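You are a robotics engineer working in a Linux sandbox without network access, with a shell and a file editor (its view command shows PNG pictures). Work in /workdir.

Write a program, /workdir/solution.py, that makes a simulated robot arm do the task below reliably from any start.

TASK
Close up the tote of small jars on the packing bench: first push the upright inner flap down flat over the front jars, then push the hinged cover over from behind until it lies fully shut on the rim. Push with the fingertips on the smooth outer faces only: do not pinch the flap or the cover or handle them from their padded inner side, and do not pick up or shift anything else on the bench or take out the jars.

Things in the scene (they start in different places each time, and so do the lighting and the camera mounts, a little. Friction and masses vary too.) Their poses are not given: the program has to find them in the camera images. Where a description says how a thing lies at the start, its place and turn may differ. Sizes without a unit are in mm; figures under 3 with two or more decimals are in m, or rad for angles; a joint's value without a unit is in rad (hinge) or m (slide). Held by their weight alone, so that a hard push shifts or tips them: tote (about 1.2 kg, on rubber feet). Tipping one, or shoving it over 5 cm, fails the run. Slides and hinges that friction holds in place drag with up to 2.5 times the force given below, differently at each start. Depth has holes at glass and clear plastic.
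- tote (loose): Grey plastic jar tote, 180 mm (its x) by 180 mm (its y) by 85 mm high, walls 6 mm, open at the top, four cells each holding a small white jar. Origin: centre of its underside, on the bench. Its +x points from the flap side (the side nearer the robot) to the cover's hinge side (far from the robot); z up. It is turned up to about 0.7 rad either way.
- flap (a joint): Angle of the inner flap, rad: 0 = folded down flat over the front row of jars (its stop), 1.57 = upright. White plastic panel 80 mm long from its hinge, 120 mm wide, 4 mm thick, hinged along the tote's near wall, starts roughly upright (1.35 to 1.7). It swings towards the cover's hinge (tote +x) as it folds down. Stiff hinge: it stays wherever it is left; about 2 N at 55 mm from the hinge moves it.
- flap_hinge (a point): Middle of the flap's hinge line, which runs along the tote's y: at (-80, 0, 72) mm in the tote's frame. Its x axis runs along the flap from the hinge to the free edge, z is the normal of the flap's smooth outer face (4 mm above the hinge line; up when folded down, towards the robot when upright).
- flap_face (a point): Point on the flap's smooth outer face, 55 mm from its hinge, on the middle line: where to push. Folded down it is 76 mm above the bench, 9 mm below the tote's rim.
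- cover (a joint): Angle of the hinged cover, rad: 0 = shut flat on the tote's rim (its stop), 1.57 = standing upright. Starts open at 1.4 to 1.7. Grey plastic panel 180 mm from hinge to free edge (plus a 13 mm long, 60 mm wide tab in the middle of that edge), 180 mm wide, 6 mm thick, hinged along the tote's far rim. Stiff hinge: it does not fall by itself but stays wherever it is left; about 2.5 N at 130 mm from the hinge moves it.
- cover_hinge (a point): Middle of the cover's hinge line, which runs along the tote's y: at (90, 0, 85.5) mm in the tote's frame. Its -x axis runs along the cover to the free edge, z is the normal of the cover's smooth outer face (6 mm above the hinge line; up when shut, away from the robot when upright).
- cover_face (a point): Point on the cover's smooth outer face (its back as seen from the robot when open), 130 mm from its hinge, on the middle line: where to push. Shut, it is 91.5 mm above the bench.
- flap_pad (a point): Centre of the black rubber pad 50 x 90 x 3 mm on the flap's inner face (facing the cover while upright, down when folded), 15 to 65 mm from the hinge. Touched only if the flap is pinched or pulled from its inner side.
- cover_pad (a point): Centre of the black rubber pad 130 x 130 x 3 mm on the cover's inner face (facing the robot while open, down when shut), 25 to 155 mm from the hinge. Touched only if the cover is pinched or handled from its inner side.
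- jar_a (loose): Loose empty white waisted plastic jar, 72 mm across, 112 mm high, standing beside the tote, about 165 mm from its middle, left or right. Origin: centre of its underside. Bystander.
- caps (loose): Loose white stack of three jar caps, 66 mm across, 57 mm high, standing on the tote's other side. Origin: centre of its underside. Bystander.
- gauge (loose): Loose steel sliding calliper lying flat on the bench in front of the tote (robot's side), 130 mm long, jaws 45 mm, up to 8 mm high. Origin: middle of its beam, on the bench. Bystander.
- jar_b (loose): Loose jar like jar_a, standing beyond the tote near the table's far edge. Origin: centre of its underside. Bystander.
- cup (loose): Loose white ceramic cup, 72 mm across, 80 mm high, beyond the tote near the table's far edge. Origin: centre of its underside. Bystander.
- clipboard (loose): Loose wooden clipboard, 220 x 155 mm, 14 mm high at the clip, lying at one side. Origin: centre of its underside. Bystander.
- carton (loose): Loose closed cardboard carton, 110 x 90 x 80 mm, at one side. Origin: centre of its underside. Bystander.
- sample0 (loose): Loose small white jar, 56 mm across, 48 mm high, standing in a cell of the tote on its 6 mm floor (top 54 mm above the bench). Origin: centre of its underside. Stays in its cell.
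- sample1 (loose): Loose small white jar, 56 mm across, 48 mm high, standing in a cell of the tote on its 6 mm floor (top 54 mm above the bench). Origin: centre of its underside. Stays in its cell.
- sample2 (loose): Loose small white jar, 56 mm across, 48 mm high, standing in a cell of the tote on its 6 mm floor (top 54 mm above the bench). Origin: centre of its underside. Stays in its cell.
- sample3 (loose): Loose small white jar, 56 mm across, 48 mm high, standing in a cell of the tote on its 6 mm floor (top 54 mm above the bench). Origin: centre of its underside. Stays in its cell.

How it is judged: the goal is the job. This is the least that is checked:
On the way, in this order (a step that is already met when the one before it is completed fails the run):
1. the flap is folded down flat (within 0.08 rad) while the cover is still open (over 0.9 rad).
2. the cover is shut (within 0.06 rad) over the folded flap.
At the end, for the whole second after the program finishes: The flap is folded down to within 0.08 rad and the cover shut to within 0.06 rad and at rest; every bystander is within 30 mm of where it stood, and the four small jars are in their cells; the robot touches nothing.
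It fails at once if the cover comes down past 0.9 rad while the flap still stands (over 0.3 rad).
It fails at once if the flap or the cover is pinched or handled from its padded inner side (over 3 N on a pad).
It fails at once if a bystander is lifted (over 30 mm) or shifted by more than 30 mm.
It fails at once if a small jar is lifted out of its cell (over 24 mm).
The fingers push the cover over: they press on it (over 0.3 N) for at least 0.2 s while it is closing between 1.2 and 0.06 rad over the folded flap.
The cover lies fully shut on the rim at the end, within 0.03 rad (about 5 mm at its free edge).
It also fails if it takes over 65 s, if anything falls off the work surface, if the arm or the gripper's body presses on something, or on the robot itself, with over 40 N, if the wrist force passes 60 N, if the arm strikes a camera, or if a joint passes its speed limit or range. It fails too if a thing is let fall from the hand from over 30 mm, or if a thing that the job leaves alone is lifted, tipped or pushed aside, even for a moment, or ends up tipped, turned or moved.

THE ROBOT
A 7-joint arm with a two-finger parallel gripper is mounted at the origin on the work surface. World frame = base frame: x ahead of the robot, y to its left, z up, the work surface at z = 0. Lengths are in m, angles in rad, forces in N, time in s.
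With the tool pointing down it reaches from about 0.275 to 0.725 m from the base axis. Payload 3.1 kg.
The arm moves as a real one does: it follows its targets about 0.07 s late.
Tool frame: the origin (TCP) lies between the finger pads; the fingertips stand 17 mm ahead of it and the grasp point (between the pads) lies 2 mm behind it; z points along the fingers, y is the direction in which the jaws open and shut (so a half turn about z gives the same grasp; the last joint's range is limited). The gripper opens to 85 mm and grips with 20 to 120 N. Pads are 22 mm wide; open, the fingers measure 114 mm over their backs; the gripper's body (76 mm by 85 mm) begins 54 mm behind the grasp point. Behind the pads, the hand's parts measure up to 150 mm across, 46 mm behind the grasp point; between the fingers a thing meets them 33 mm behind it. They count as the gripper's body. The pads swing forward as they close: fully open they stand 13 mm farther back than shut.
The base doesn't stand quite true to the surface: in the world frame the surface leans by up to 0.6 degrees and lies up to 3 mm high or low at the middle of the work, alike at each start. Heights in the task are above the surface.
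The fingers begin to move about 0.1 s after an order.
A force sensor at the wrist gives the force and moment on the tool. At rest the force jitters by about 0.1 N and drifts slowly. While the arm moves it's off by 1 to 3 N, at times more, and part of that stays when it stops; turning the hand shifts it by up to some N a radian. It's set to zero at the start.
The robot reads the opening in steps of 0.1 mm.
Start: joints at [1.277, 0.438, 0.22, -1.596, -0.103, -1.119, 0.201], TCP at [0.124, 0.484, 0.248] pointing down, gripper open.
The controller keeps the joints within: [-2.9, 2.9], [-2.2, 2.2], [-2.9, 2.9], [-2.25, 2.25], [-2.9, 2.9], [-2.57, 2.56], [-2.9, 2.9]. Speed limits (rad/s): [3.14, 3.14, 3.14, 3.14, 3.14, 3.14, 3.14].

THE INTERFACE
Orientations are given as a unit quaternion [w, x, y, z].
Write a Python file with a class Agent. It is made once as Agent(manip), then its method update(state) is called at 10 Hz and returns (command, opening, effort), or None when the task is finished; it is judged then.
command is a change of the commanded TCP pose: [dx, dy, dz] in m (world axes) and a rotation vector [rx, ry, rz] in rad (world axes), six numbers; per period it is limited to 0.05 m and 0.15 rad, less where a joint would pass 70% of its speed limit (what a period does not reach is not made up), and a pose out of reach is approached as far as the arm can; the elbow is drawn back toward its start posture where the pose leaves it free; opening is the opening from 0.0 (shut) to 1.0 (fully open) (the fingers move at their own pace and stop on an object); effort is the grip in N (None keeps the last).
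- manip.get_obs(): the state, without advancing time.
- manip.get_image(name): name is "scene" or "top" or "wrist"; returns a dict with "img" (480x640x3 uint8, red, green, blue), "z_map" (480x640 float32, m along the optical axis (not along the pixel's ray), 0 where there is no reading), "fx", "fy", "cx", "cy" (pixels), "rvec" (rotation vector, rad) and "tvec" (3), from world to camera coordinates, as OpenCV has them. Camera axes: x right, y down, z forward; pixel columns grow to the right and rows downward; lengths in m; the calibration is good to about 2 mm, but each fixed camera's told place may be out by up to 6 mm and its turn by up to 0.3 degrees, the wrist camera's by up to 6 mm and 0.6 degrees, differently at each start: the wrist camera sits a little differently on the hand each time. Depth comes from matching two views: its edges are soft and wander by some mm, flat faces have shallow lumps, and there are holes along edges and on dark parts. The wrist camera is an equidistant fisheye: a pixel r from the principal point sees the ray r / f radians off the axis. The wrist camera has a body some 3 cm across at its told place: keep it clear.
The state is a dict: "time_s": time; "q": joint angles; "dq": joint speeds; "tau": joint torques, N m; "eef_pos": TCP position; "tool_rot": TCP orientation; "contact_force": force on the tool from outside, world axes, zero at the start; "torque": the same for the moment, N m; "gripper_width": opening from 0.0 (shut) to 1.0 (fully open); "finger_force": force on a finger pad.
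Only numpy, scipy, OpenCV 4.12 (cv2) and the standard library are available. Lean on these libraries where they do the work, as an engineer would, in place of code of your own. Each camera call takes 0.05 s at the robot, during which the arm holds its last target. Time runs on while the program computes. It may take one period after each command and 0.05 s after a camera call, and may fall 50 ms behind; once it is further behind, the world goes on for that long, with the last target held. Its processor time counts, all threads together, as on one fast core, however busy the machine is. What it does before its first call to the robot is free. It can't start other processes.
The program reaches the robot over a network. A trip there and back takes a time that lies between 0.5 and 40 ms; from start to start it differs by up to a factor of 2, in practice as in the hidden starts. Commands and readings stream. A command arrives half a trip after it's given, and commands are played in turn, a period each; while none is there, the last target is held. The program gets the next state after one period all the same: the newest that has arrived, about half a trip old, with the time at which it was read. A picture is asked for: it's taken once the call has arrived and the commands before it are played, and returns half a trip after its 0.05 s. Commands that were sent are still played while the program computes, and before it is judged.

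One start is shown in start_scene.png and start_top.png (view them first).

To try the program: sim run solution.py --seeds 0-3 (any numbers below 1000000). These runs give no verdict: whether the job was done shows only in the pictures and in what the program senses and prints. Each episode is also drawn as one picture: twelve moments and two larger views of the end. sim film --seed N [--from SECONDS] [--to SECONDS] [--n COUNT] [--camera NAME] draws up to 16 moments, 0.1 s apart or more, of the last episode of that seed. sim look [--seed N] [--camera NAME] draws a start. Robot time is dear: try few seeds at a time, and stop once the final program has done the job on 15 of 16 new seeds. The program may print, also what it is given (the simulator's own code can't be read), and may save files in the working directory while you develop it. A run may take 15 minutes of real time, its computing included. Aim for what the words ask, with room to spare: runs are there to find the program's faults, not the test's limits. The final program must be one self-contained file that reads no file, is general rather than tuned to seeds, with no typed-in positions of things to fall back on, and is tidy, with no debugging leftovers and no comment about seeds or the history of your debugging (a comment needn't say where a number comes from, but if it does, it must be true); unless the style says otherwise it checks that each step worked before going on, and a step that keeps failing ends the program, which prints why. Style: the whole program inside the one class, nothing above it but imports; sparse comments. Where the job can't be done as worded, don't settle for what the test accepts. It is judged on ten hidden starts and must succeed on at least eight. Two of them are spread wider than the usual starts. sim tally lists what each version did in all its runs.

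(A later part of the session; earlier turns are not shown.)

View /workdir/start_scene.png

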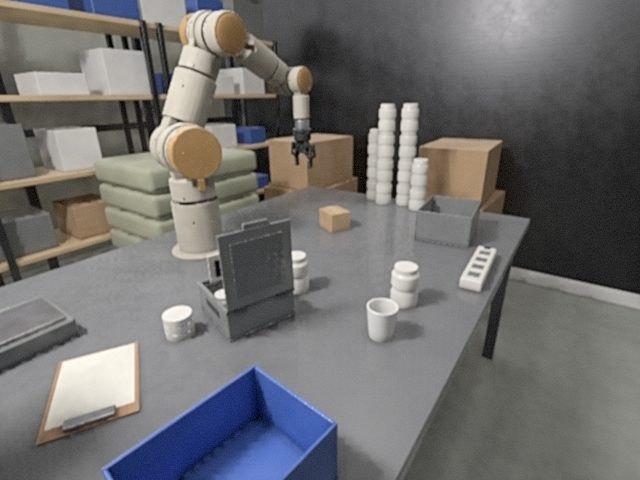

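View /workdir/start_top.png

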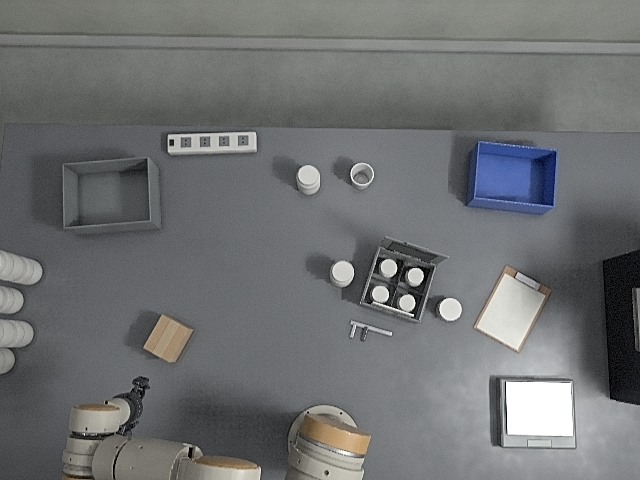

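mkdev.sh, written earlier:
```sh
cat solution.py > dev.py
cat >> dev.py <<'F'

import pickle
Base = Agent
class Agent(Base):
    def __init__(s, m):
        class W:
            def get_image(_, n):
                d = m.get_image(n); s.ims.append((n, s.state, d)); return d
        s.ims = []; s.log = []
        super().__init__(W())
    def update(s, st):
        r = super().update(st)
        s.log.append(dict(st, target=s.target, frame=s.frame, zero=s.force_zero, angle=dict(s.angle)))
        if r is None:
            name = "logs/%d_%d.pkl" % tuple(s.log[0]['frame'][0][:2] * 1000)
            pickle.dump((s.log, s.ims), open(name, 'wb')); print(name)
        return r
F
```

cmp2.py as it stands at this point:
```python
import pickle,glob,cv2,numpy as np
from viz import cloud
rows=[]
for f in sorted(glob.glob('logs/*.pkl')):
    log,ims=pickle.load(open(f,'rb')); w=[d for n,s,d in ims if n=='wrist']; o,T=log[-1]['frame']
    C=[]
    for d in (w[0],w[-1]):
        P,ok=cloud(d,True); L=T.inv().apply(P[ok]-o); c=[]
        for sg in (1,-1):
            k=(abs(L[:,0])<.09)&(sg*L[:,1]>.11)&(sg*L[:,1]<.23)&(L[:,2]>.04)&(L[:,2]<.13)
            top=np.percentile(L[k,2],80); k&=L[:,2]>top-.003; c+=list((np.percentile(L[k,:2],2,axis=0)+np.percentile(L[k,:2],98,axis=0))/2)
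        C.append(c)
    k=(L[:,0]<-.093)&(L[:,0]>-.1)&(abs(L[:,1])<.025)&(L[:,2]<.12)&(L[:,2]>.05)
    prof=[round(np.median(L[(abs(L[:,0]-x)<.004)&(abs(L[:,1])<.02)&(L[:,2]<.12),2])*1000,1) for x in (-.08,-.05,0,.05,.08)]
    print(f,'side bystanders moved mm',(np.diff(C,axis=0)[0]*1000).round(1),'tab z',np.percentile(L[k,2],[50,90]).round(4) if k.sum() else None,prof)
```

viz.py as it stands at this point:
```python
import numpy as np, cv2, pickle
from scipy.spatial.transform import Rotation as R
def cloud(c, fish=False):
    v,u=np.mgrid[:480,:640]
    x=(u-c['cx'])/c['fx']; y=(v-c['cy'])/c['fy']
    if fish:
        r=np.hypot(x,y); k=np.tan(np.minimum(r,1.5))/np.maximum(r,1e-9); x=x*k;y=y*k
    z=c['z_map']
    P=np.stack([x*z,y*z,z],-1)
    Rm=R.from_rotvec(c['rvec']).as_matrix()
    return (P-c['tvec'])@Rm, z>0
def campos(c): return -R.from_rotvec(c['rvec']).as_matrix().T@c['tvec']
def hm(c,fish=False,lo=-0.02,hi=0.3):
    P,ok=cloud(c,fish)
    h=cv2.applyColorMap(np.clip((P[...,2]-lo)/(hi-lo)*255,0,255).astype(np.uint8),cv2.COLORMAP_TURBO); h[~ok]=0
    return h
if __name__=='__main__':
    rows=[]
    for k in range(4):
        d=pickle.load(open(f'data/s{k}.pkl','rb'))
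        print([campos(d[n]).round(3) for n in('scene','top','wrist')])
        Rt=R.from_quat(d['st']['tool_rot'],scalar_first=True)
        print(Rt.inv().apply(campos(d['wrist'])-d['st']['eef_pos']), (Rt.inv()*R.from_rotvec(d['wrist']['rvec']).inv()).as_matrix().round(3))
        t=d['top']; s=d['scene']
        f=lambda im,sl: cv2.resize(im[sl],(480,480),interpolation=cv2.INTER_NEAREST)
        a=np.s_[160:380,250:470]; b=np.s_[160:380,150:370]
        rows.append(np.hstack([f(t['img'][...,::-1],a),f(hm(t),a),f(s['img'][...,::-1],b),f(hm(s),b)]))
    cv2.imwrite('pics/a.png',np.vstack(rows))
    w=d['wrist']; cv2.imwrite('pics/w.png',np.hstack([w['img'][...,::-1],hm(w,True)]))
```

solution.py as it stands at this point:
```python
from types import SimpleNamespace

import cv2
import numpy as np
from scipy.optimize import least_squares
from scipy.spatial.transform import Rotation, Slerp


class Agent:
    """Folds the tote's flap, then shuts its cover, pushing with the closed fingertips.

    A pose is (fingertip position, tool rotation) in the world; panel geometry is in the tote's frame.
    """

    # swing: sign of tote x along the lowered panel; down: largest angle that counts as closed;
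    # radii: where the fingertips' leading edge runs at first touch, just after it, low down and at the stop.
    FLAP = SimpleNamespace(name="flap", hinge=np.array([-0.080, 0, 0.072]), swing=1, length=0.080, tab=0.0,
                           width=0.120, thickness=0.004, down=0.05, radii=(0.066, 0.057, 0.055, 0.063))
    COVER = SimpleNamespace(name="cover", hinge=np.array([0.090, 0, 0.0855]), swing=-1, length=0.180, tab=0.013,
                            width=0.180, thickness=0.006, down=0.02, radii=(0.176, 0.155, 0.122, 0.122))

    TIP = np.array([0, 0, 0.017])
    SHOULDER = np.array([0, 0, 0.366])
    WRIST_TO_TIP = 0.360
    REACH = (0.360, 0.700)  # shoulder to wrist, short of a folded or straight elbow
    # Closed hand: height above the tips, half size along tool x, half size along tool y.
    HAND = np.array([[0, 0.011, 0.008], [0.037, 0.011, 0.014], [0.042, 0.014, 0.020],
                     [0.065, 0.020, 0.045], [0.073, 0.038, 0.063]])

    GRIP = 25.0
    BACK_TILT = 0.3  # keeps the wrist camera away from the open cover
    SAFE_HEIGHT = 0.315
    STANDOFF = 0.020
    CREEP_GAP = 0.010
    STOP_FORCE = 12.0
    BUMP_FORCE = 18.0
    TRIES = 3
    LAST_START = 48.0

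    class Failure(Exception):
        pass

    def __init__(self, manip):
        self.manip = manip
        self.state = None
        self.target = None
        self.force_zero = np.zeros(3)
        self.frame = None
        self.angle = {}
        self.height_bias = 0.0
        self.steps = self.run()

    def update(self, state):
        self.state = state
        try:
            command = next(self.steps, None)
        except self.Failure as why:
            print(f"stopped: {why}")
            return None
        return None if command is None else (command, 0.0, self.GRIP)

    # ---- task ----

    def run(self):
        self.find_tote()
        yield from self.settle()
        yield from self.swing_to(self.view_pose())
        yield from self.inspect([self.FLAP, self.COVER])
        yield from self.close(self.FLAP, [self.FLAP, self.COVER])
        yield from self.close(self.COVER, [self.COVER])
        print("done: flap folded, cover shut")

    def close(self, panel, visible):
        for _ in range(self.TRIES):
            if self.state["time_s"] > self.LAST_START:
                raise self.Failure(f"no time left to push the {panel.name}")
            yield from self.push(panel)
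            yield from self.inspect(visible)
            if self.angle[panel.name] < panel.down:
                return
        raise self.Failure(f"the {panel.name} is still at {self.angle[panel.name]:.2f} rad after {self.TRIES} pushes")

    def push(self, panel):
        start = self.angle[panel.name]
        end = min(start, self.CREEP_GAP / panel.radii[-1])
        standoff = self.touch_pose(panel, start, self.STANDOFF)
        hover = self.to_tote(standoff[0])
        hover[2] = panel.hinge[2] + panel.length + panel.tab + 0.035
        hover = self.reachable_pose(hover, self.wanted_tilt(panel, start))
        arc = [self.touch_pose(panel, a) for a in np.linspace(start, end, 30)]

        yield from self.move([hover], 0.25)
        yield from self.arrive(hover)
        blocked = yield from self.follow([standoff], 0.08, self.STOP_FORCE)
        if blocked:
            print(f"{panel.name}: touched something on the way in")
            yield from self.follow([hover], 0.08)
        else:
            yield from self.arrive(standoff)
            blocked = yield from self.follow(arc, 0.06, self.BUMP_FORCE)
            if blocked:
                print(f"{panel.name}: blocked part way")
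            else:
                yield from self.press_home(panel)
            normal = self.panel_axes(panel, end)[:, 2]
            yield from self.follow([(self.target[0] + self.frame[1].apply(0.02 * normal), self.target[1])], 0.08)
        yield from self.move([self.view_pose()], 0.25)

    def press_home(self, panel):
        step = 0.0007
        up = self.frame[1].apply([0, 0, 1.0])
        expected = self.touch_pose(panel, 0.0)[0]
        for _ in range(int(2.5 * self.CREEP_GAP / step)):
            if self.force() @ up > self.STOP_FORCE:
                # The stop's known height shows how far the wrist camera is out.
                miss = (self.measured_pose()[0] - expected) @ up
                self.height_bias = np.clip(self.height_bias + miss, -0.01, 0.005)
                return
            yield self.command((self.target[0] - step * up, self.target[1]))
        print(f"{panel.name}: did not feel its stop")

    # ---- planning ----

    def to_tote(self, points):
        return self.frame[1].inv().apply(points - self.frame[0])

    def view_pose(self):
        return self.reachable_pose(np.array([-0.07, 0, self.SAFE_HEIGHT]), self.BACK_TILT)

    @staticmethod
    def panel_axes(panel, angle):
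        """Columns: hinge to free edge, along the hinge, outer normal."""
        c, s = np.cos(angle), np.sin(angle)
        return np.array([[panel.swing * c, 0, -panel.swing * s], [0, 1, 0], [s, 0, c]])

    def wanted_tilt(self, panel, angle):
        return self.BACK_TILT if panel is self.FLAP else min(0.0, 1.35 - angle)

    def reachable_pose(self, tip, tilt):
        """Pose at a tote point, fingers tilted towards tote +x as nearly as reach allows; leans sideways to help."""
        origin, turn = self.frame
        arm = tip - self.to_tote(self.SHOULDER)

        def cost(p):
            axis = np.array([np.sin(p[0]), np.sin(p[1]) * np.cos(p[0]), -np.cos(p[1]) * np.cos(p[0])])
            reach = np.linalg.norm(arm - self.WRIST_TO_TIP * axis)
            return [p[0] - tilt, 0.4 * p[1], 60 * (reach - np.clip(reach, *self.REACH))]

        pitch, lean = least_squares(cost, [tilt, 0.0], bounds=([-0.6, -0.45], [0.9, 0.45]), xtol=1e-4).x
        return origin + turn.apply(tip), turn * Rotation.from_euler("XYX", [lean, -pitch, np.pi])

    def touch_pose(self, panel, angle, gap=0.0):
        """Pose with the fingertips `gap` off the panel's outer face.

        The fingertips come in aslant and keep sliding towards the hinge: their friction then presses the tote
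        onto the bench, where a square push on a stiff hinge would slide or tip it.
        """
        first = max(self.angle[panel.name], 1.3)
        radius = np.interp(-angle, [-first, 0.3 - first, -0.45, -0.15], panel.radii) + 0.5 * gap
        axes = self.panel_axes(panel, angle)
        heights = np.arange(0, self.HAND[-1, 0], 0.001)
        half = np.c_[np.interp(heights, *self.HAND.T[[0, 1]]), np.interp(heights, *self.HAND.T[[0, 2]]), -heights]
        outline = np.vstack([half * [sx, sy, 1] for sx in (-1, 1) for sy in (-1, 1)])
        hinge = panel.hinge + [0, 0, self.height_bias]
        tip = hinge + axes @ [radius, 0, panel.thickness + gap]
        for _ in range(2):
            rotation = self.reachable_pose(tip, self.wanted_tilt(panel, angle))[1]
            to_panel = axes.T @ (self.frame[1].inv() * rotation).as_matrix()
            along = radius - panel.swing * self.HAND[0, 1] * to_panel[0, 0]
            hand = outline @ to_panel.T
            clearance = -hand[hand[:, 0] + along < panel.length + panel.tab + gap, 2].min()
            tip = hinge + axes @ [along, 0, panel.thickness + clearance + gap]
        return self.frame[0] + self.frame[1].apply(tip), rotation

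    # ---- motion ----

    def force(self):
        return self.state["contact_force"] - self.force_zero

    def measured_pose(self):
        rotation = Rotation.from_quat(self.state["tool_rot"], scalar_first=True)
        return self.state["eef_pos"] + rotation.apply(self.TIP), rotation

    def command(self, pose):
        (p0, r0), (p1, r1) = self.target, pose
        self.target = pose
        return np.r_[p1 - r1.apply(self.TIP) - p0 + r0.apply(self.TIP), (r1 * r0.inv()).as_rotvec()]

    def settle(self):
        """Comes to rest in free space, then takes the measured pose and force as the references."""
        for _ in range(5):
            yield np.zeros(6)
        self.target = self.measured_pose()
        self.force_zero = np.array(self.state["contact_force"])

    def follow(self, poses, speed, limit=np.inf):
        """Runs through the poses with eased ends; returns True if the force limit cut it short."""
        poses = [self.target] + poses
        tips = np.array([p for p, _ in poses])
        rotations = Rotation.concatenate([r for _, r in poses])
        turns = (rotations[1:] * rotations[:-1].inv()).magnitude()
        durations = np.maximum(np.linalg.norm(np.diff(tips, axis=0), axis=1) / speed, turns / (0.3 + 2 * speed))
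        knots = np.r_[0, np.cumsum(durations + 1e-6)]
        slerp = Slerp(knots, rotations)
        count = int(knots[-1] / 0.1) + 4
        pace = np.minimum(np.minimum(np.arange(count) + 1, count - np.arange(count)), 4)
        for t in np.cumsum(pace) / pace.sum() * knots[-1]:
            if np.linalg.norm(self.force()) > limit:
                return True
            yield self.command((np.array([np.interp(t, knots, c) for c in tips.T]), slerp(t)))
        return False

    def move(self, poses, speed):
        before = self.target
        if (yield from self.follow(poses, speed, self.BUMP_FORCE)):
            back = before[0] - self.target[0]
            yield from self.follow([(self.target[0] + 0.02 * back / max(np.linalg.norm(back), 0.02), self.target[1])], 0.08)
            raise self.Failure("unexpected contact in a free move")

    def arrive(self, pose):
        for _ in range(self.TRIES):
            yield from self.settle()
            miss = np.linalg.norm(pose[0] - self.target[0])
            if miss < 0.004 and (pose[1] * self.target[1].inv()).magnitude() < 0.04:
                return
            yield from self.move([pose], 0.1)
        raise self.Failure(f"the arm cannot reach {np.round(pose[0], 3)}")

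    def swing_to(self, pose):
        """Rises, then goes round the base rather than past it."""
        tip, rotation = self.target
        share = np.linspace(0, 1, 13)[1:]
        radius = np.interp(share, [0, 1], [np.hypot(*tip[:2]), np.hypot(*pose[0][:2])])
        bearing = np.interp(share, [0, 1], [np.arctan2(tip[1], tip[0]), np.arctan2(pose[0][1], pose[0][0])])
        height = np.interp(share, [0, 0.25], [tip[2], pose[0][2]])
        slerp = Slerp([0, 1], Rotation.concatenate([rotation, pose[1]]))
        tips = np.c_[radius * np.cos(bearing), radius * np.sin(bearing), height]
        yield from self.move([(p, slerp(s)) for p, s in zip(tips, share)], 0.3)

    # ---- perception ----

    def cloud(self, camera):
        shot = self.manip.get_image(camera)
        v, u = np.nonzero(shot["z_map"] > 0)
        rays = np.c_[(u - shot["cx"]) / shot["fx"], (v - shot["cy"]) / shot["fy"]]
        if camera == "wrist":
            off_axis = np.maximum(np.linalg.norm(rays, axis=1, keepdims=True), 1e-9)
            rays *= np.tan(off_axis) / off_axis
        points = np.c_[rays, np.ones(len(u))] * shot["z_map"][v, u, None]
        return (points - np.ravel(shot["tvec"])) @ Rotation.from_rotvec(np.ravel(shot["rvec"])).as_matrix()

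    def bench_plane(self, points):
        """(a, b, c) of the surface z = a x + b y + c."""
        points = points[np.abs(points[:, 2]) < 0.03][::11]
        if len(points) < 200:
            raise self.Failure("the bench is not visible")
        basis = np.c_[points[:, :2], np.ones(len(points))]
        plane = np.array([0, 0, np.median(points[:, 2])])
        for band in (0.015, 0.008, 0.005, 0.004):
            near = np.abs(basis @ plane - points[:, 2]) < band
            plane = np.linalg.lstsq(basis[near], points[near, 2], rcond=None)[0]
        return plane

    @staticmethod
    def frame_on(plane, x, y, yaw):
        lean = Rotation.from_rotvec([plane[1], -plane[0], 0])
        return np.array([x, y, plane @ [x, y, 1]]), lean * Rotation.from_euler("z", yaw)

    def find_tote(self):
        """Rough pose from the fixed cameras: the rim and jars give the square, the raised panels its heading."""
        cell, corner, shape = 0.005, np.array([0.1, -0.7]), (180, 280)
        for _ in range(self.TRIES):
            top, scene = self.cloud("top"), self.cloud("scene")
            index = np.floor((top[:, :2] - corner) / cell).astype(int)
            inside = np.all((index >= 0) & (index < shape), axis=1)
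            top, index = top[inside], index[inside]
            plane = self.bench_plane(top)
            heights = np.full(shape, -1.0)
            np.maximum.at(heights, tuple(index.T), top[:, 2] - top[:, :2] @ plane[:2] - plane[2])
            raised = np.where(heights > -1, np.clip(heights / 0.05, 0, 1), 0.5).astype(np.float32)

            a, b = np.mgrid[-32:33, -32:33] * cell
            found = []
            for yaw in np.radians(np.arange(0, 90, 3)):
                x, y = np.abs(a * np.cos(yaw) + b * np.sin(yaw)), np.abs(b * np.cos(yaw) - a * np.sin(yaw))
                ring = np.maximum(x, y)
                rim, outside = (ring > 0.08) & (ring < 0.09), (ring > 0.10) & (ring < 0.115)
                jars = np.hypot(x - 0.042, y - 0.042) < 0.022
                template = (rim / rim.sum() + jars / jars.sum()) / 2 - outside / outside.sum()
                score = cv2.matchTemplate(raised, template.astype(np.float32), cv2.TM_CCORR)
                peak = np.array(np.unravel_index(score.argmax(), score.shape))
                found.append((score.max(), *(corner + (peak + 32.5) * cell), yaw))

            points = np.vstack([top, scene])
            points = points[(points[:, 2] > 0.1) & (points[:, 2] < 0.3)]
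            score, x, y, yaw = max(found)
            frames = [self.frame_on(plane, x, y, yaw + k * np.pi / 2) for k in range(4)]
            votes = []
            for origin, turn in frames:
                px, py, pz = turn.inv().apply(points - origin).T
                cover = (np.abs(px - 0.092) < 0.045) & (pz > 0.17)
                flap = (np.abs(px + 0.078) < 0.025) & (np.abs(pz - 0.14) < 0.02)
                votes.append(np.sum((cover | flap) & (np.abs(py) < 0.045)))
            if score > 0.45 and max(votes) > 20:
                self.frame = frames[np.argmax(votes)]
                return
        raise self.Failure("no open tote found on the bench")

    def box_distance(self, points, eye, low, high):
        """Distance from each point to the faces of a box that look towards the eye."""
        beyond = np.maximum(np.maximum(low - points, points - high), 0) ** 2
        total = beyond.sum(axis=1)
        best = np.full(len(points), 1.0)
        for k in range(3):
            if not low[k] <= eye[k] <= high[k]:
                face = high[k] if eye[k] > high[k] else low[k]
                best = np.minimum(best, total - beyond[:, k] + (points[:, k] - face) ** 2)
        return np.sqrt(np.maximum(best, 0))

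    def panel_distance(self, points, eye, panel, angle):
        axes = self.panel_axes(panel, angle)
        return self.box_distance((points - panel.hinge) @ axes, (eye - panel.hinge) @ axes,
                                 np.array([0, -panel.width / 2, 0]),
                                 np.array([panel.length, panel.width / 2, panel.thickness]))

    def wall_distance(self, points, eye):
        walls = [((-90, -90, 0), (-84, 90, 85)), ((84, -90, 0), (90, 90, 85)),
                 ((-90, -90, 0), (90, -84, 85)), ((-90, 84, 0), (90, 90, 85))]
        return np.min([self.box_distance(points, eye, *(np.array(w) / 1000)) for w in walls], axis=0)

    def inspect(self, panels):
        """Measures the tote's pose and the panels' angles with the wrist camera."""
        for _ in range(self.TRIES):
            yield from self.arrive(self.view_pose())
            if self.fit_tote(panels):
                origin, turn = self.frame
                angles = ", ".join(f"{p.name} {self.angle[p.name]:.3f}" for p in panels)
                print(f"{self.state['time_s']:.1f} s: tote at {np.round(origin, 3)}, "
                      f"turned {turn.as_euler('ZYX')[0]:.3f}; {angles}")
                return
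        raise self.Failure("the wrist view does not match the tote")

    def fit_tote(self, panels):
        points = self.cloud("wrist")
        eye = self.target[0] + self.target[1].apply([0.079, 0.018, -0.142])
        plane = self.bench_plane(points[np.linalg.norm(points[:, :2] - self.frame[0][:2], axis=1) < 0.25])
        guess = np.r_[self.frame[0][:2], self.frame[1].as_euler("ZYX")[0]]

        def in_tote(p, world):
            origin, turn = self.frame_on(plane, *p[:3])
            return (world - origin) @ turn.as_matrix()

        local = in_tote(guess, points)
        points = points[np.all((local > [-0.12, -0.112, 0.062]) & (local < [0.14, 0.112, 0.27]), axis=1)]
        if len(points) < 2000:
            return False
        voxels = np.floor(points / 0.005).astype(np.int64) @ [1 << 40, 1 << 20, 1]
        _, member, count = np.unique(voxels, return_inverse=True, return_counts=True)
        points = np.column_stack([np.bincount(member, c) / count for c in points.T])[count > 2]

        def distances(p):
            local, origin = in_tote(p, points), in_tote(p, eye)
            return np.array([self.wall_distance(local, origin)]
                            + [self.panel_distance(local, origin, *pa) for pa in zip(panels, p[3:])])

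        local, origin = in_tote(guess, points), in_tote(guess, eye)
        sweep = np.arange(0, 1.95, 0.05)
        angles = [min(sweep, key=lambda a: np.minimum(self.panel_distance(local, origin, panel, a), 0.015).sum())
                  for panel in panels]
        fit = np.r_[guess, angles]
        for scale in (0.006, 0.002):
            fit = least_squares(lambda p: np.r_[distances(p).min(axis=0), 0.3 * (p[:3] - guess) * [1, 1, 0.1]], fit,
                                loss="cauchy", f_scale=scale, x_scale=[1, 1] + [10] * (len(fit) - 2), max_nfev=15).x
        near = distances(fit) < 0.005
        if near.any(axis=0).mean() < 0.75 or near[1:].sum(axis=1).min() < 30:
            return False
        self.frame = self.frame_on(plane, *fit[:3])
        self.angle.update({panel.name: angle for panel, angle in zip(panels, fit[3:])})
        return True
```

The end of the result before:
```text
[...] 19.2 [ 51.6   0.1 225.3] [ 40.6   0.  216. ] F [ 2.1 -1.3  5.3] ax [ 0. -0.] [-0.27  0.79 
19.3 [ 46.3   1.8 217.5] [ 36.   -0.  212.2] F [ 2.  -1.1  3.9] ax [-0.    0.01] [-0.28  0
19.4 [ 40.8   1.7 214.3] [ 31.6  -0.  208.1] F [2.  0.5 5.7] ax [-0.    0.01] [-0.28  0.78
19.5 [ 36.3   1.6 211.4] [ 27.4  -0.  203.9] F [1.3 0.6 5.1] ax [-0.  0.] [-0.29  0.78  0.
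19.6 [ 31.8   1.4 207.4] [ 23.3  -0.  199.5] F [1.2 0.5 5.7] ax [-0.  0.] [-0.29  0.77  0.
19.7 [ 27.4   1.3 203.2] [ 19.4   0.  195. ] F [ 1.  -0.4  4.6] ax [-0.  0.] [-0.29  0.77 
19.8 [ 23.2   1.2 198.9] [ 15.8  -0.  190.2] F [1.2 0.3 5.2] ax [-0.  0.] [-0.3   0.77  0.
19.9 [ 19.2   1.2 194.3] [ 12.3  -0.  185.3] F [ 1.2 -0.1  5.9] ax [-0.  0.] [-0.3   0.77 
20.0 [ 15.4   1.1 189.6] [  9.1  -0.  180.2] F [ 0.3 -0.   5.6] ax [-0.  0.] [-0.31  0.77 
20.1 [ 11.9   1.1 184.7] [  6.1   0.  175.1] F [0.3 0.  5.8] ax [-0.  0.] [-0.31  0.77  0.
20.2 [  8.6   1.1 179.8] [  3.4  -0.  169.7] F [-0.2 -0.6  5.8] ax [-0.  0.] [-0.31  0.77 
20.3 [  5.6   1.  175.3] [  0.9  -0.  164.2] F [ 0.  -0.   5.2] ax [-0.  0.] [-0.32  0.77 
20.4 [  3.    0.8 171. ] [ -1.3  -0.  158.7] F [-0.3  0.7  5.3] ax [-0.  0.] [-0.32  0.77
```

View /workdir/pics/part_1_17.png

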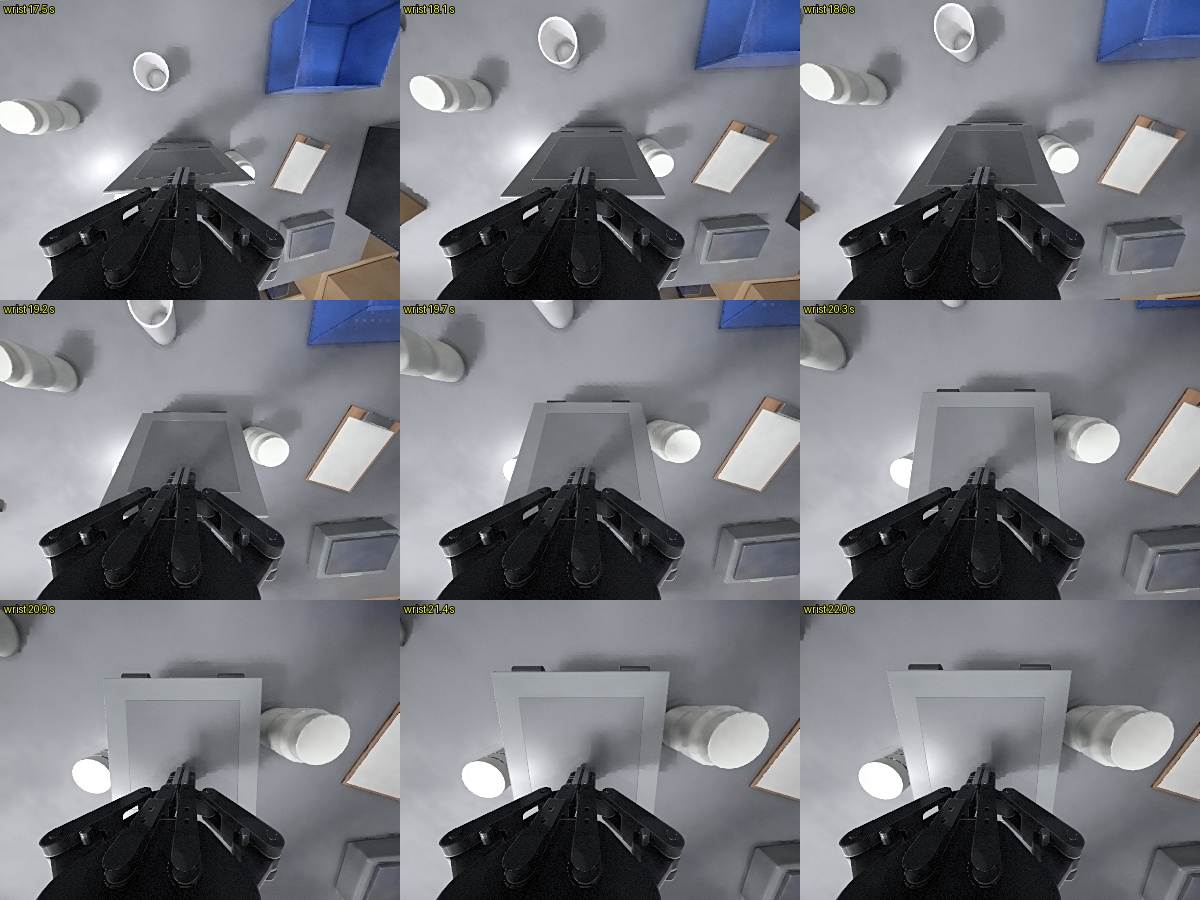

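```bash
cd /workdir; python3 - <<'E'
s=open('solution.py').read()
def rep(a,b):
    global s
    assert s.count(a)==1,a
    s=s.replace(a,b)
a=s.index("        hover = self.to_tote(standoff[0])"); b=s.index("    def press_home")
s=s[:a]+'''        hover = self.pose_above(panel, start, standoff[0])
        arc = [self.touch_pose(panel, a) for a in np.linspace(start, end, 30)]

        yield from self.move([hover], 0.25)
        yield from self.arrive(hover)
        if (yield from self.follow([standoff], 0.08, self.STOP_FORCE)):
            print(f"{panel.name}: touched something on the way in")
            yield from self.follow([hover], 0.08)
        else:
            yield from self.arrive(standoff)
            if (yield from self.follow(arc, 0.06, self.BUMP_FORCE)):
                print(f"{panel.name}: blocked part way")
            else:
                yield from self.press_home(panel)
            yield from self.withdraw(panel)
        yield from self.move([self.view_pose()], 0.25)

    def withdraw(self, panel):
        tip, rotation = self.target
        x, _, z = self.to_tote(tip) - panel.hinge
        angle = np.arctan2(z, panel.swing * x)
        tip = tip + self.frame[1].apply(self.STANDOFF * self.panel_axes(panel, angle)[:, 2])
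        yield from self.follow([(tip, rotation)], 0.08)
        yield from self.move([self.pose_above(panel, angle, tip)], 0.25)

'''+s[b:]
rep('''    def reachable_pose(self''','''    def pose_above(self, panel, angle, tip):
        """Pose straight over a point, high enough to clear the upright panel."""
        x, y, _ = self.to_tote(tip)
        height = panel.hinge[2] + panel.length + panel.tab + 0.035
        return self.reachable_pose(np.array([x, y, height]), self.wanted_tilt(panel, angle))

    def reachable_pose(self''')
rep("[-0.07, 0, self.SAFE_HEIGHT]","[-0.08, 0, self.SAFE_HEIGHT]")
rep('''        shot = self.manip.get_image(camera)
''','''        """World points of a depth picture, and the place of the camera."""
        shot = self.manip.get_image(camera)
''')
rep('''        return (points - np.ravel(shot["tvec"])) @ Rotation.from_rotvec(np.ravel(shot["rvec"])).as_matrix()
''','''        turn, shift = Rotation.from_rotvec(np.ravel(shot["rvec"])).as_matrix(), np.ravel(shot["tvec"])
        return (points - shift) @ turn, -shift @ turn
''')
rep('''self.cloud("top"), self.cloud("scene")''','''self.cloud("top")[0], self.cloud("scene")[0]''')
rep('''        points = self.cloud("wrist")
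        eye = self.target[0] + self.target[1].apply([0.079, 0.018, -0.142])
''','''        points, eye = self.cloud("wrist")
''')
rep('''        before = self.target
        if (yield from self.follow(poses, speed, self.BUMP_FORCE)):
            back = before[0] - self.target[0]
            yield from self.follow([(self.target[0] + 0.02 * back / max(np.linalg.norm(back), 0.02), self.target[1])], 0.08)
''','''        """A move through free space; backs off and gives up on a bump."""
        start = self.target[0]
        if (yield from self.follow(poses, speed, self.BUMP_FORCE)):
            tip, rotation = self.target
            back = (start - tip) * 0.06 / max(np.linalg.norm(start - tip), 0.06)
            yield from self.follow([(tip + back, rotation)], 0.15)
''')
rep('''    def box_distance(self, points''','''    @staticmethod
    def box_distance(points''')
rep('''            local, origin = in_tote(p, points), in_tote(p, eye)
            return np.array([self.wall_distance(local, origin)]
                            + [self.panel_distance(local, origin, *pa) for pa in zip(panels, p[3:])])

        local, origin = in_tote(guess, points), in_tote(guess, eye)
''','''            view = in_tote(p, points), in_tote(p, eye)
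            return np.array([self.wall_distance(*view)]
                            + [self.panel_distance(*view, panel, a) for panel, a in zip(panels, p[3:])])

        view = in_tote(guess, points), in_tote(guess, eye)
''')
rep("self.panel_distance(local, origin, panel, a)","self.panel_distance(*view, panel, a)")
open('solution.py','w').write(s)
E
cat > off2.py <<'E'
import pickle,glob,numpy as np
src=open('solution.py').read().replace("            if score > 0.45","            print('  score',round(score,2),'best elsewhere',round(max([0]+[self.other(raised,a,b,cell,corner,x,y)]),2),'votes',votes)\n            if score > 0.45").replace("        if near.any(axis=0).mean()","        print('  inl',near.any(axis=0).mean().round(3),near.sum(axis=1),fit.round(3))\n        if near.any(axis=0).mean()")
exec(src)
def other(s,raised,a,b,cell,corner,X,Y):
    best=0
    for yaw in np.radians(np.arange(0,90,3)):
        x,y=np.abs(a*np.cos(yaw)+b*np.sin(yaw)),np.abs(b*np.cos(yaw)-a*np.sin(yaw)); ring=np.maximum(x,y)
        rim,o=(ring>.08)&(ring<.09),(ring>.1)&(ring<.115); j=np.hypot(x-.042,y-.042)<.022
        S=cv2.matchTemplate(raised,((rim/rim.sum()+j/j.sum())/2-o/o.sum()).astype(np.float32),cv2.TM_CCORR)
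        i,k=np.mgrid[:S.shape[0],:S.shape[1]]; far=np.hypot(corner[0]+(i+32.5)*cell-X,corner[1]+(k+32.5)*cell-Y)>.05
        best=max(best,S[far].max())
    return best
Agent.other=other
class M:
    def get_image(s,n): return s.d[n]
m=M(); D=[]
for f in sorted(glob.glob('logs/*.pkl')):
    log,ims=pickle.load(open(f,'rb')); m.d={n:d for n,s,d in ims[:3]}; print(f)
    a=Agent(m); a.find_tote()
    for (n,s,d),P in zip(ims[2:],([a.FLAP,a.COVER],)*2+([a.COVER],)): m.d['wrist']=d; a.fit_tote(P)
    for s in log: D.append((np.linalg.norm(s['eef_pos']-Rotation.from_quat(s['tool_rot'],scalar_first=True).apply([0,0,.343])-a.SHOULDER),s['q'][3]))
D=np.array(D); print(D[np.argsort(D[:,0])[[0,10,50,-50,-10,-1]]].round(3))
for rho,yaw in((.43,0),(.46,0),(.46,.03),(.46,.5),(.5,0),(.5,.2),(.62,0),(.68,0),(.68,.3),(.7,1.)):
    a=Agent(m); a.frame=a.frame_on(np.zeros(3),rho,0,yaw); a.angle=dict(flap=1.7,cover=1.7); print(rho,yaw)
    for P in (a.FLAP,a.COVER):
        so=a.touch_pose(P,1.7,.02)
        ps=[a.view_pose(),a.pose_above(P,1.7,so[0]),so]+[a.touch_pose(P,t) for t in np.linspace(1.7,.1,30)]
        ax=np.array([(a.frame[1].inv()*r).apply([0,0,1.]) for p,r in ps]); d=[np.linalg.norm(p-r.apply([0,0,.36])-a.SHOULDER) for p,r in ps]
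        cam=min(-((a.to_tote(p+r.apply([.079,.018,-.142]))-a.COVER.hinge)@a.panel_axes(a.COVER,1.4))[2]-.018 for p,r in ps[2:])
        print('   ',P.name,'tilt',ax[[0,1,2,3,10,20,-1],0].round(2),'lean',ax[[0,1,2,3,10,20,-1],1].round(2),'d',round(min(d),3),round(max(d),3),'jump',np.abs(np.diff(ax[3:],axis=0)).max().round(2),'cam',round(cam,3) if P is a.FLAP else '')
E
python3 off2.py
```

```text
logs/472_297.pkl
  score 0.69 best elsewhere 0.45 votes [np.int64(852), np.int64(0), np.int64(238), np.int64(0)]
  inl 0.957 [ 668  334 1611] [0.468 0.279 0.992 1.583 1.596]
  inl 0.96 [ 726  703 1654] [ 0.468  0.279  0.992 -0.002  1.602]
  inl 0.965 [ 104 1915] [0.468 0.278 0.983 0.003]
logs/522_-137.pkl
  score 0.7 best elsewhere 0.42 votes [np.int64(0), np.int64(102), np.int64(0), np.int64(1625)]
  inl 0.941 [ 673  157 1610] [ 0.527 -0.147 -0.135  1.463  1.609]
  inl 0.956 [ 791  459 1585] [ 5.270e-01 -1.480e-01 -1.370e-01  1.000e-03  1.609e+00]
  inl 0.974 [  79 1936] [ 0.526 -0.148 -0.159  0.004]
logs/527_-112.pkl
  score 0.7 best elsewhere 0.35 votes [np.int64(13), np.int64(435), np.int64(4), np.int64(1425)]
  inl 0.942 [ 675  160 1250] [ 0.526 -0.105 -0.172  1.49   1.397]
  inl 0.953 [ 781  547 1210] [ 0.526 -0.105 -0.171  0.003  1.398]
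  inl 0.96 [  83 1498] [ 0.526 -0.105 -0.172  0.005]
logs/582_277.pkl
  score 0.6 best elsewhere 0.42 votes [np.int64(5), np.int64(185), np.int64(0), np.int64(1019)]
  inl 0.955 [ 591  239 1656] [ 0.574  0.27  -0.49   1.509  1.667]
  inl 0.965 [ 718  793 1629] [ 0.574  0.27  -0.49  -0.005  1.67 ]
  inl 0.967 [ 132 1677] [ 0.573  0.271 -0.497 -0.   ]
logs/622_-127.pkl
  score 0.6 best elsewhere 0.36 votes [np.int64(744), np.int64(0), np.int64(213), np.int64(0)]
  inl 0.955 [ 664  407 1665] [ 0.617 -0.135  0.775  1.637  1.642]
  inl 0.959 [ 706  819 1639] [ 0.616 -0.135  0.775 -0.004  1.647]
  inl 0.955 [ 112 2278] [ 0.614 -0.137  0.789 -0.001]
[[ 0.36  -2.113]
 [ 0.36  -2.113]
 [ 0.378 -2.045]
 [ 0.7   -0.963]
 [ 0.701 -0.964]
 [ 0.701 -0.963]]
0.43 0
    flap tilt [ 0.3  -0.02 -0.01 -0.03  0.03  0.09  0.14] lean [-0.    0.    0.43  0.    0.    0.    0.  ] d 0.359 0.381 jump 0.01 cam 0.016
    cover tilt [ 0.3  -0.14 -0.2  -0.28  0.    0.    0.  ] lean [-0.  0.  0. -0. -0. -0. -0.] d 0.381 0.7 jump 0.06 cam 
0.46 0
    flap tilt [0.3  0.06 0.   0.06 0.11 0.17 0.22] lean [-0.  0.  0.  0.  0.  0.  0.] d 0.359 0.401 jump 0.01 cam 0.027
    cover tilt [ 0.3  -0.05 -0.11 -0.19  0.    0.    0.  ] lean [-0. -0. -0. -0. -0. -0. -0.] d 0.401 0.701 jump 0.06 cam 
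0.46 0.03
    flap tilt [0.3  0.09 0.09 0.1  0.13 0.17 0.22] lean [-0.    0.22  0.43  0.3   0.16  0.07  0.03] d 0.36 0.401 jump 0.03 cam 0.028
    cover tilt [ 0.3  -0.05 -0.11 -0.19 -0.   -0.   -0.  ] lean [-0.   -0.04 -0.03 -0.02 -0.   -0.   -0.  ] d 0.401 0.701 jump 0.06 cam 
0.46 0.5
    flap tilt [0.3  0.28 0.27 0.27 0.28 0.28 0.29] lean [-0.    0.12  0.19  0.16  0.12  0.07  0.02] d 0.36 0.426 jump 0.01 cam 0.039
    cover tilt [ 0.3  -0.21 -0.24 -0.29  0.    0.    0.  ] lean [-0.   -0.29 -0.21 -0.12 -0.   -0.   -0.  ] d 0.426 0.7 jump 0.1 cam 
0.5 0
    flap tilt [0.3  0.17 0.12 0.16 0.22 0.27 0.3 ] lean [-0.  0.  0.  0.  0.  0. -0.] d 0.36 0.429 jump 0.01 cam 0.039
    cover tilt [ 0.3   0.07  0.01 -0.07  0.    0.    0.  ] lean [-0.  0. -0. -0. -0. -0. -0.] d 0.429 0.701 jump 0.06 cam 
0.5 0.2
    flap tilt [0.3  0.24 0.22 0.23 0.25 0.29 0.3 ] lean [-0.    0.14  0.23  0.16  0.09  0.01 -0.  ] d 0.36 0.433 jump 0.01 cam 0.039
    cover tilt [ 0.3   0.02 -0.03 -0.1   0.    0.    0.  ] lean [-0.   -0.28 -0.23 -0.19 -0.   -0.   -0.  ] d 0.433 0.701 jump 0.07 cam 
0.62 0
    flap tilt [0.3 0.3 0.3 0.3 0.3 0.3 0.3] lean [-0. -0. -0. -0. -0. -0. -0.] d 0.407 0.523 jump 0.0 cam 0.039
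    cover tilt [0.3  0.39 0.34 0.27 0.07 0.   0.  ] lean [-0. -0. -0. -0. -0. -0. -0.] d 0.523 0.702 jump 0.03 cam 
0.68 0
    flap tilt [0.3 0.3 0.3 0.3 0.3 0.3 0.3] lean [-0. -0. -0. -0. -0. -0. -0.] d 0.465 0.574 jump 0.0 cam 0.039
    cover tilt [0.3  0.54 0.5  0.43 0.23 0.03 0.  ] lean [-0. -0. -0. -0. -0. -0. -0.] d 0.574 0.703 jump 0.03 cam 
0.68 0.3
    flap tilt [0.3 0.3 0.3 0.3 0.3 0.3 0.3] lean [-0. -0. -0. -0. -0. -0. -0.] d 0.48 0.584 jump 0.0 cam 0.039
    cover tilt [0.3  0.54 0.49 0.33 0.17 0.02 0.  ] lean [-0.   -0.37 -0.38 -0.41 -0.25 -0.04 -0.  ] d 0.584 0.708 jump 0.06 cam 
0.7 1.0
    flap tilt [0.3 0.3 0.3 0.3 0.3 0.3 0.3] lean [-0. -0. -0. -0. -0. -0. -0.] d 0.619 0.685 jump 0.0 cam 0.039
    cover tilt [0.3  0.16 0.09 0.01 0.03 0.01 0.  ] lean [-0.   -0.43 -0.43 -0.43 -0.24 -0.08 -0.  ] d 0.685 0.703 jump 0.06 cam
```

```bash
cd /workdir; cat > off3.py <<'E'
import pickle,glob,numpy as np
for w in (0.5,0.65,0.8):
    src=open('solution.py').read().replace("(rim / rim.sum() + jars / jars.sum()) / 2",f"{w}*rim/rim.sum()+{1-w}*jars/jars.sum()").replace("                peak = np","                ALL.append(score)\n                peak = np")
    ALL=[]; exec(src); out=[]
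    class M:
        def get_image(s,n): return s.d[n]
    m=M()
    for f in sorted(glob.glob('logs/*.pkl'))+sorted(glob.glob('data/*')):
        d=pickle.load(open(f,'rb')); m.d=d if isinstance(d,dict) else {n:x for n,s,x in d[1][:2]}
        ALL.clear(); a=Agent(m); a.find_tote(); S=np.max(ALL,0); p=np.unravel_index(S.argmax(),S.shape)
        i,k=np.mgrid[:S.shape[0],:S.shape[1]]; F=np.where(np.hypot(i-p[0],k-p[1])>10,S,-1); p2=np.unravel_index(F.argmax(),S.shape)
        out.append('%.2f/%.2f@%d'%(S.max(),F.max(),5*np.hypot(p2[0]-p[0],p2[1]-p[1])))
    print(w,out)
E
python3 off3.py
```

```text
0.5 ['0.69/0.45@83', '0.70/0.42@65', '0.70/0.35@650', '0.60/0.42@62', '0.60/0.36@56', '0.73/0.43@84', '0.63/0.46@78', '0.73/0.41@83', '0.69/0.47@83']
0.65 ['0.69/0.43@83', '0.70/0.41@65', '0.68/0.32@504', '0.59/0.41@58', '0.60/0.36@56', '0.72/0.41@84', '0.62/0.44@78', '0.72/0.38@83', '0.68/0.45@83']
0.8 ['0.69/0.42@83', '0.70/0.41@473', '0.67/0.40@504', '0.59/0.40@58', '0.60/0.36@434', '0.72/0.41@445', '0.62/0.43@78', '0.72/0.39@389', '0.67/0.43@83']
```

```bash
cd /workdir; sh mkdev.sh; cat >> dev.py <<'E'
    cut = 0
    def follow(s, poses, speed, limit=np.inf):
        if len(poses) == 30:
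            s.cut += 1
            if s.cut in (1, 3):
                yield from super().follow(poses[:14 if s.cut == 1 else 5], speed, limit)
                return True
        return (yield from super().follow(poses, speed, limit))
E
sim run dev.py --seeds 7
```

```text
seed 7: ran (28.66 s, 0.47 s of it while the program computed)
  peaks (forces smoothed over 0.04 s; joint_speed as a share of its limit): {'wrist_N': 20.54, 'joint_speed': 0.34}
  printed:
    3.3 s: tote at [ 0.566  0.244 -0.002], turned -0.240; flap 1.622, cover 1.500
    flap: blocked part way
    10.2 s: tote at [ 0.565  0.244 -0.002], turned -0.241; flap 1.033, cover 1.505
    18.6 s: tote at [ 0.565  0.244 -0.002], turned -0.240; flap 0.007, cover 1.507
    cover: blocked part way
    stopped: the wrist view does not match the tote
    logs/567_242.pkl bias [np.float64(-0.0003), 0.0]
seed 7 drawn, picture: /workdir/pics/film_15_7.png
1 run
```

```bash
cd /workdir; cat > off4.py <<'E'
import pickle,numpy as np
from viz import hm
src=open('solution.py').read().replace("        if near.any(axis=0).mean()","        print('  inl',near.any(axis=0).mean().round(3),near.sum(axis=1),fit.round(3))\n        if near.any(axis=0).mean()")
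exec(src)
class M:
    def get_image(s,n): return s.d
m=M(); log,ims=pickle.load(open('logs/567_242.pkl','rb')); m.d=ims[-1][2]
a=Agent(m); a.frame=log[-1]['frame']; print(a.fit_tote([a.COVER]), a.fit_tote([a.FLAP,a.COVER]))
cv2.imwrite('pics/w.png',np.hstack([m.d['img'][...,::-1],hm(m.d,True)]))
E
python3 off4.py
```

View /workdir/pics/w.png

```text
  inl 0.641 [765 803] [ 0.566  0.244 -0.238  1.3  ]
  inl 0.945 [757 770 819] [ 0.565  0.245 -0.237  0.008  1.308]
False True
```

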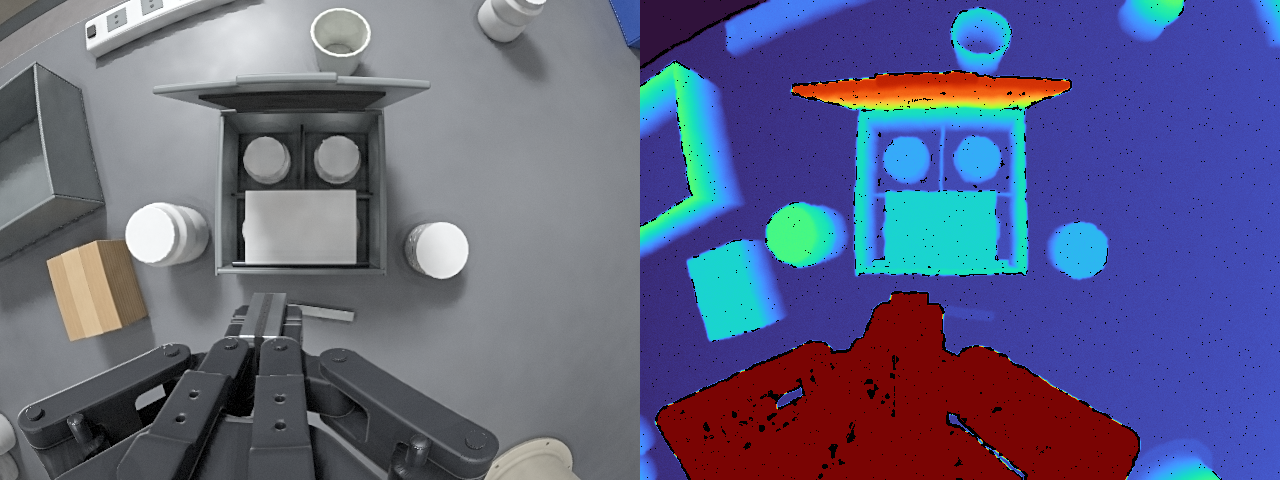

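```bash
cd /workdir; python3 - <<'E'
s=open('solution.py').read()
def rep(a,b):
    global s
    assert s.count(a)==1,a
    s=s.replace(a,b)
rep('''    def view_pose(self):
        return self.reachable_pose(np.array([-0.08, 0, self.SAFE_HEIGHT]), self.BACK_TILT)''','''    def view_pose(self, shift=0.0):
        return self.reachable_pose(np.array([shift - 0.08, 0, self.SAFE_HEIGHT]), self.BACK_TILT)''')
rep('''        for _ in range(self.TRIES):
            yield from self.arrive(self.view_pose())
''','''        for shift in (0.0, -0.07, 0.04):
            pose = self.view_pose(shift)
            if shift:
                yield from self.move([pose], 0.15)
            yield from self.arrive(pose)
''')
rep('''    def wall_distance(self, points, eye):
''','''    def body_distance(self, points, eye, panels):
        """Distance to the parts that are not being measured: the walls, and the flap once it is folded."""
''')
rep('''        return np.min([self.box_distance(points, eye, *(np.array(w) / 1000)) for w in walls], axis=0)
''','''        parts = [self.box_distance(points, eye, *(np.array(w) / 1000)) for w in walls]
        if not any(panel is self.FLAP for panel in panels):
            parts.append(self.panel_distance(points, eye, self.FLAP, 0.0))
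        return np.min(parts, axis=0)
''')
rep("[self.wall_distance(*view)]","[self.body_distance(*view, panels)]")
rep('''        sweep = np.arange(0, 1.95, 0.05)
        angles = [min(sweep, key=lambda a: np.minimum(self.panel_distance(*view, panel, a), 0.015).sum())
''','''        rest = np.minimum(self.body_distance(*view, panels), 0.015)
        sweep = np.arange(0, 1.95, 0.05)
        angles = [min(sweep, key=lambda a: np.minimum(self.panel_distance(*view, panel, a), rest).sum())
''')
open('solution.py','w').write(s)
E
python3 off4.py; python3 off2.py | grep inl
sed -n '/^    cut = 0/,$p' dev.py > inj.txt; sh mkdev.sh; cat inj.txt >> dev.py; sim run dev.py --seeds 7
```

```text
  inl 0.946 [1477  819] [ 0.565  0.245 -0.237  1.308]
  inl 0.946 [757 770 820] [ 0.565  0.245 -0.237  0.007  1.309]
True True
  inl 0.957 [ 668  334 1611] [0.468 0.279 0.992 1.583 1.596]
  inl 0.96 [ 726  703 1654] [ 0.468  0.279  0.992 -0.002  1.602]
  inl 0.965 [ 104 1915] [0.468 0.278 0.983 0.003]
  inl 0.941 [ 673  157 1610] [ 0.527 -0.147 -0.135  1.463  1.609]
  inl 0.956 [ 791  459 1585] [ 5.270e-01 -1.480e-01 -1.370e-01  1.000e-03  1.609e+00]
  inl 0.974 [  79 1936] [ 0.526 -0.148 -0.159  0.004]
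  inl 0.942 [ 675  160 1250] [ 0.526 -0.105 -0.172  1.49   1.397]
  inl 0.953 [ 781  547 1210] [ 0.526 -0.105 -0.171  0.003  1.398]
  inl 0.96 [  83 1498] [ 0.526 -0.105 -0.172  0.005]
  inl 0.956 [ 665  367 1465] [ 0.566  0.244 -0.24   1.622  1.5  ]
  inl 0.96 [ 768  507 1474] [ 0.565  0.244 -0.241  1.033  1.505]
  inl 0.957 [1519 1485] [ 0.565  0.244 -0.24   1.507]
  inl 0.955 [ 591  239 1656] [ 0.574  0.27  -0.49   1.509  1.667]
  inl 0.965 [ 718  793 1629] [ 0.574  0.27  -0.49  -0.005  1.67 ]
  inl 0.967 [ 132 1677] [ 0.573  0.271 -0.497 -0.   ]
  inl 0.955 [ 664  407 1665] [ 0.617 -0.135  0.775  1.637  1.642]
  inl 0.959 [ 706  819 1639] [ 0.616 -0.135  0.775 -0.004  1.647]
  inl 0.955 [ 112 2278] [ 0.614 -0.137  0.789 -0.001]
seed 7: ran (38.61 s, 0.5 s of it while the program computed)
  peaks (forces smoothed over 0.04 s; joint_speed as a share of its limit): {'wrist_N': 24.03, 'joint_speed': 0.41}
  printed:
    3.3 s: tote at [ 0.566  0.244 -0.002], turned -0.240; flap 1.622, cover 1.500
    flap: blocked part way
    10.2 s: tote at [ 0.565  0.244 -0.002], turned -0.241; flap 1.033, cover 1.505
    18.6 s: tote at [ 0.565  0.244 -0.002], turned -0.240; flap 0.007, cover 1.507
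    cover: blocked part way
    25.9 s: tote at [ 0.565  0.244 -0.002], turned -0.236; cover 1.309
    37.1 s: tote at [ 0.563  0.245 -0.002], turned -0.245; cover 0.006
    done: flap folded, cover shut
    logs/567_242.pkl bias [np.float64(-0.0003), 0.0, np.float64(0.0014)]
seed 7 drawn, picture: /workdir/pics/film_16_7.png
1 run
```

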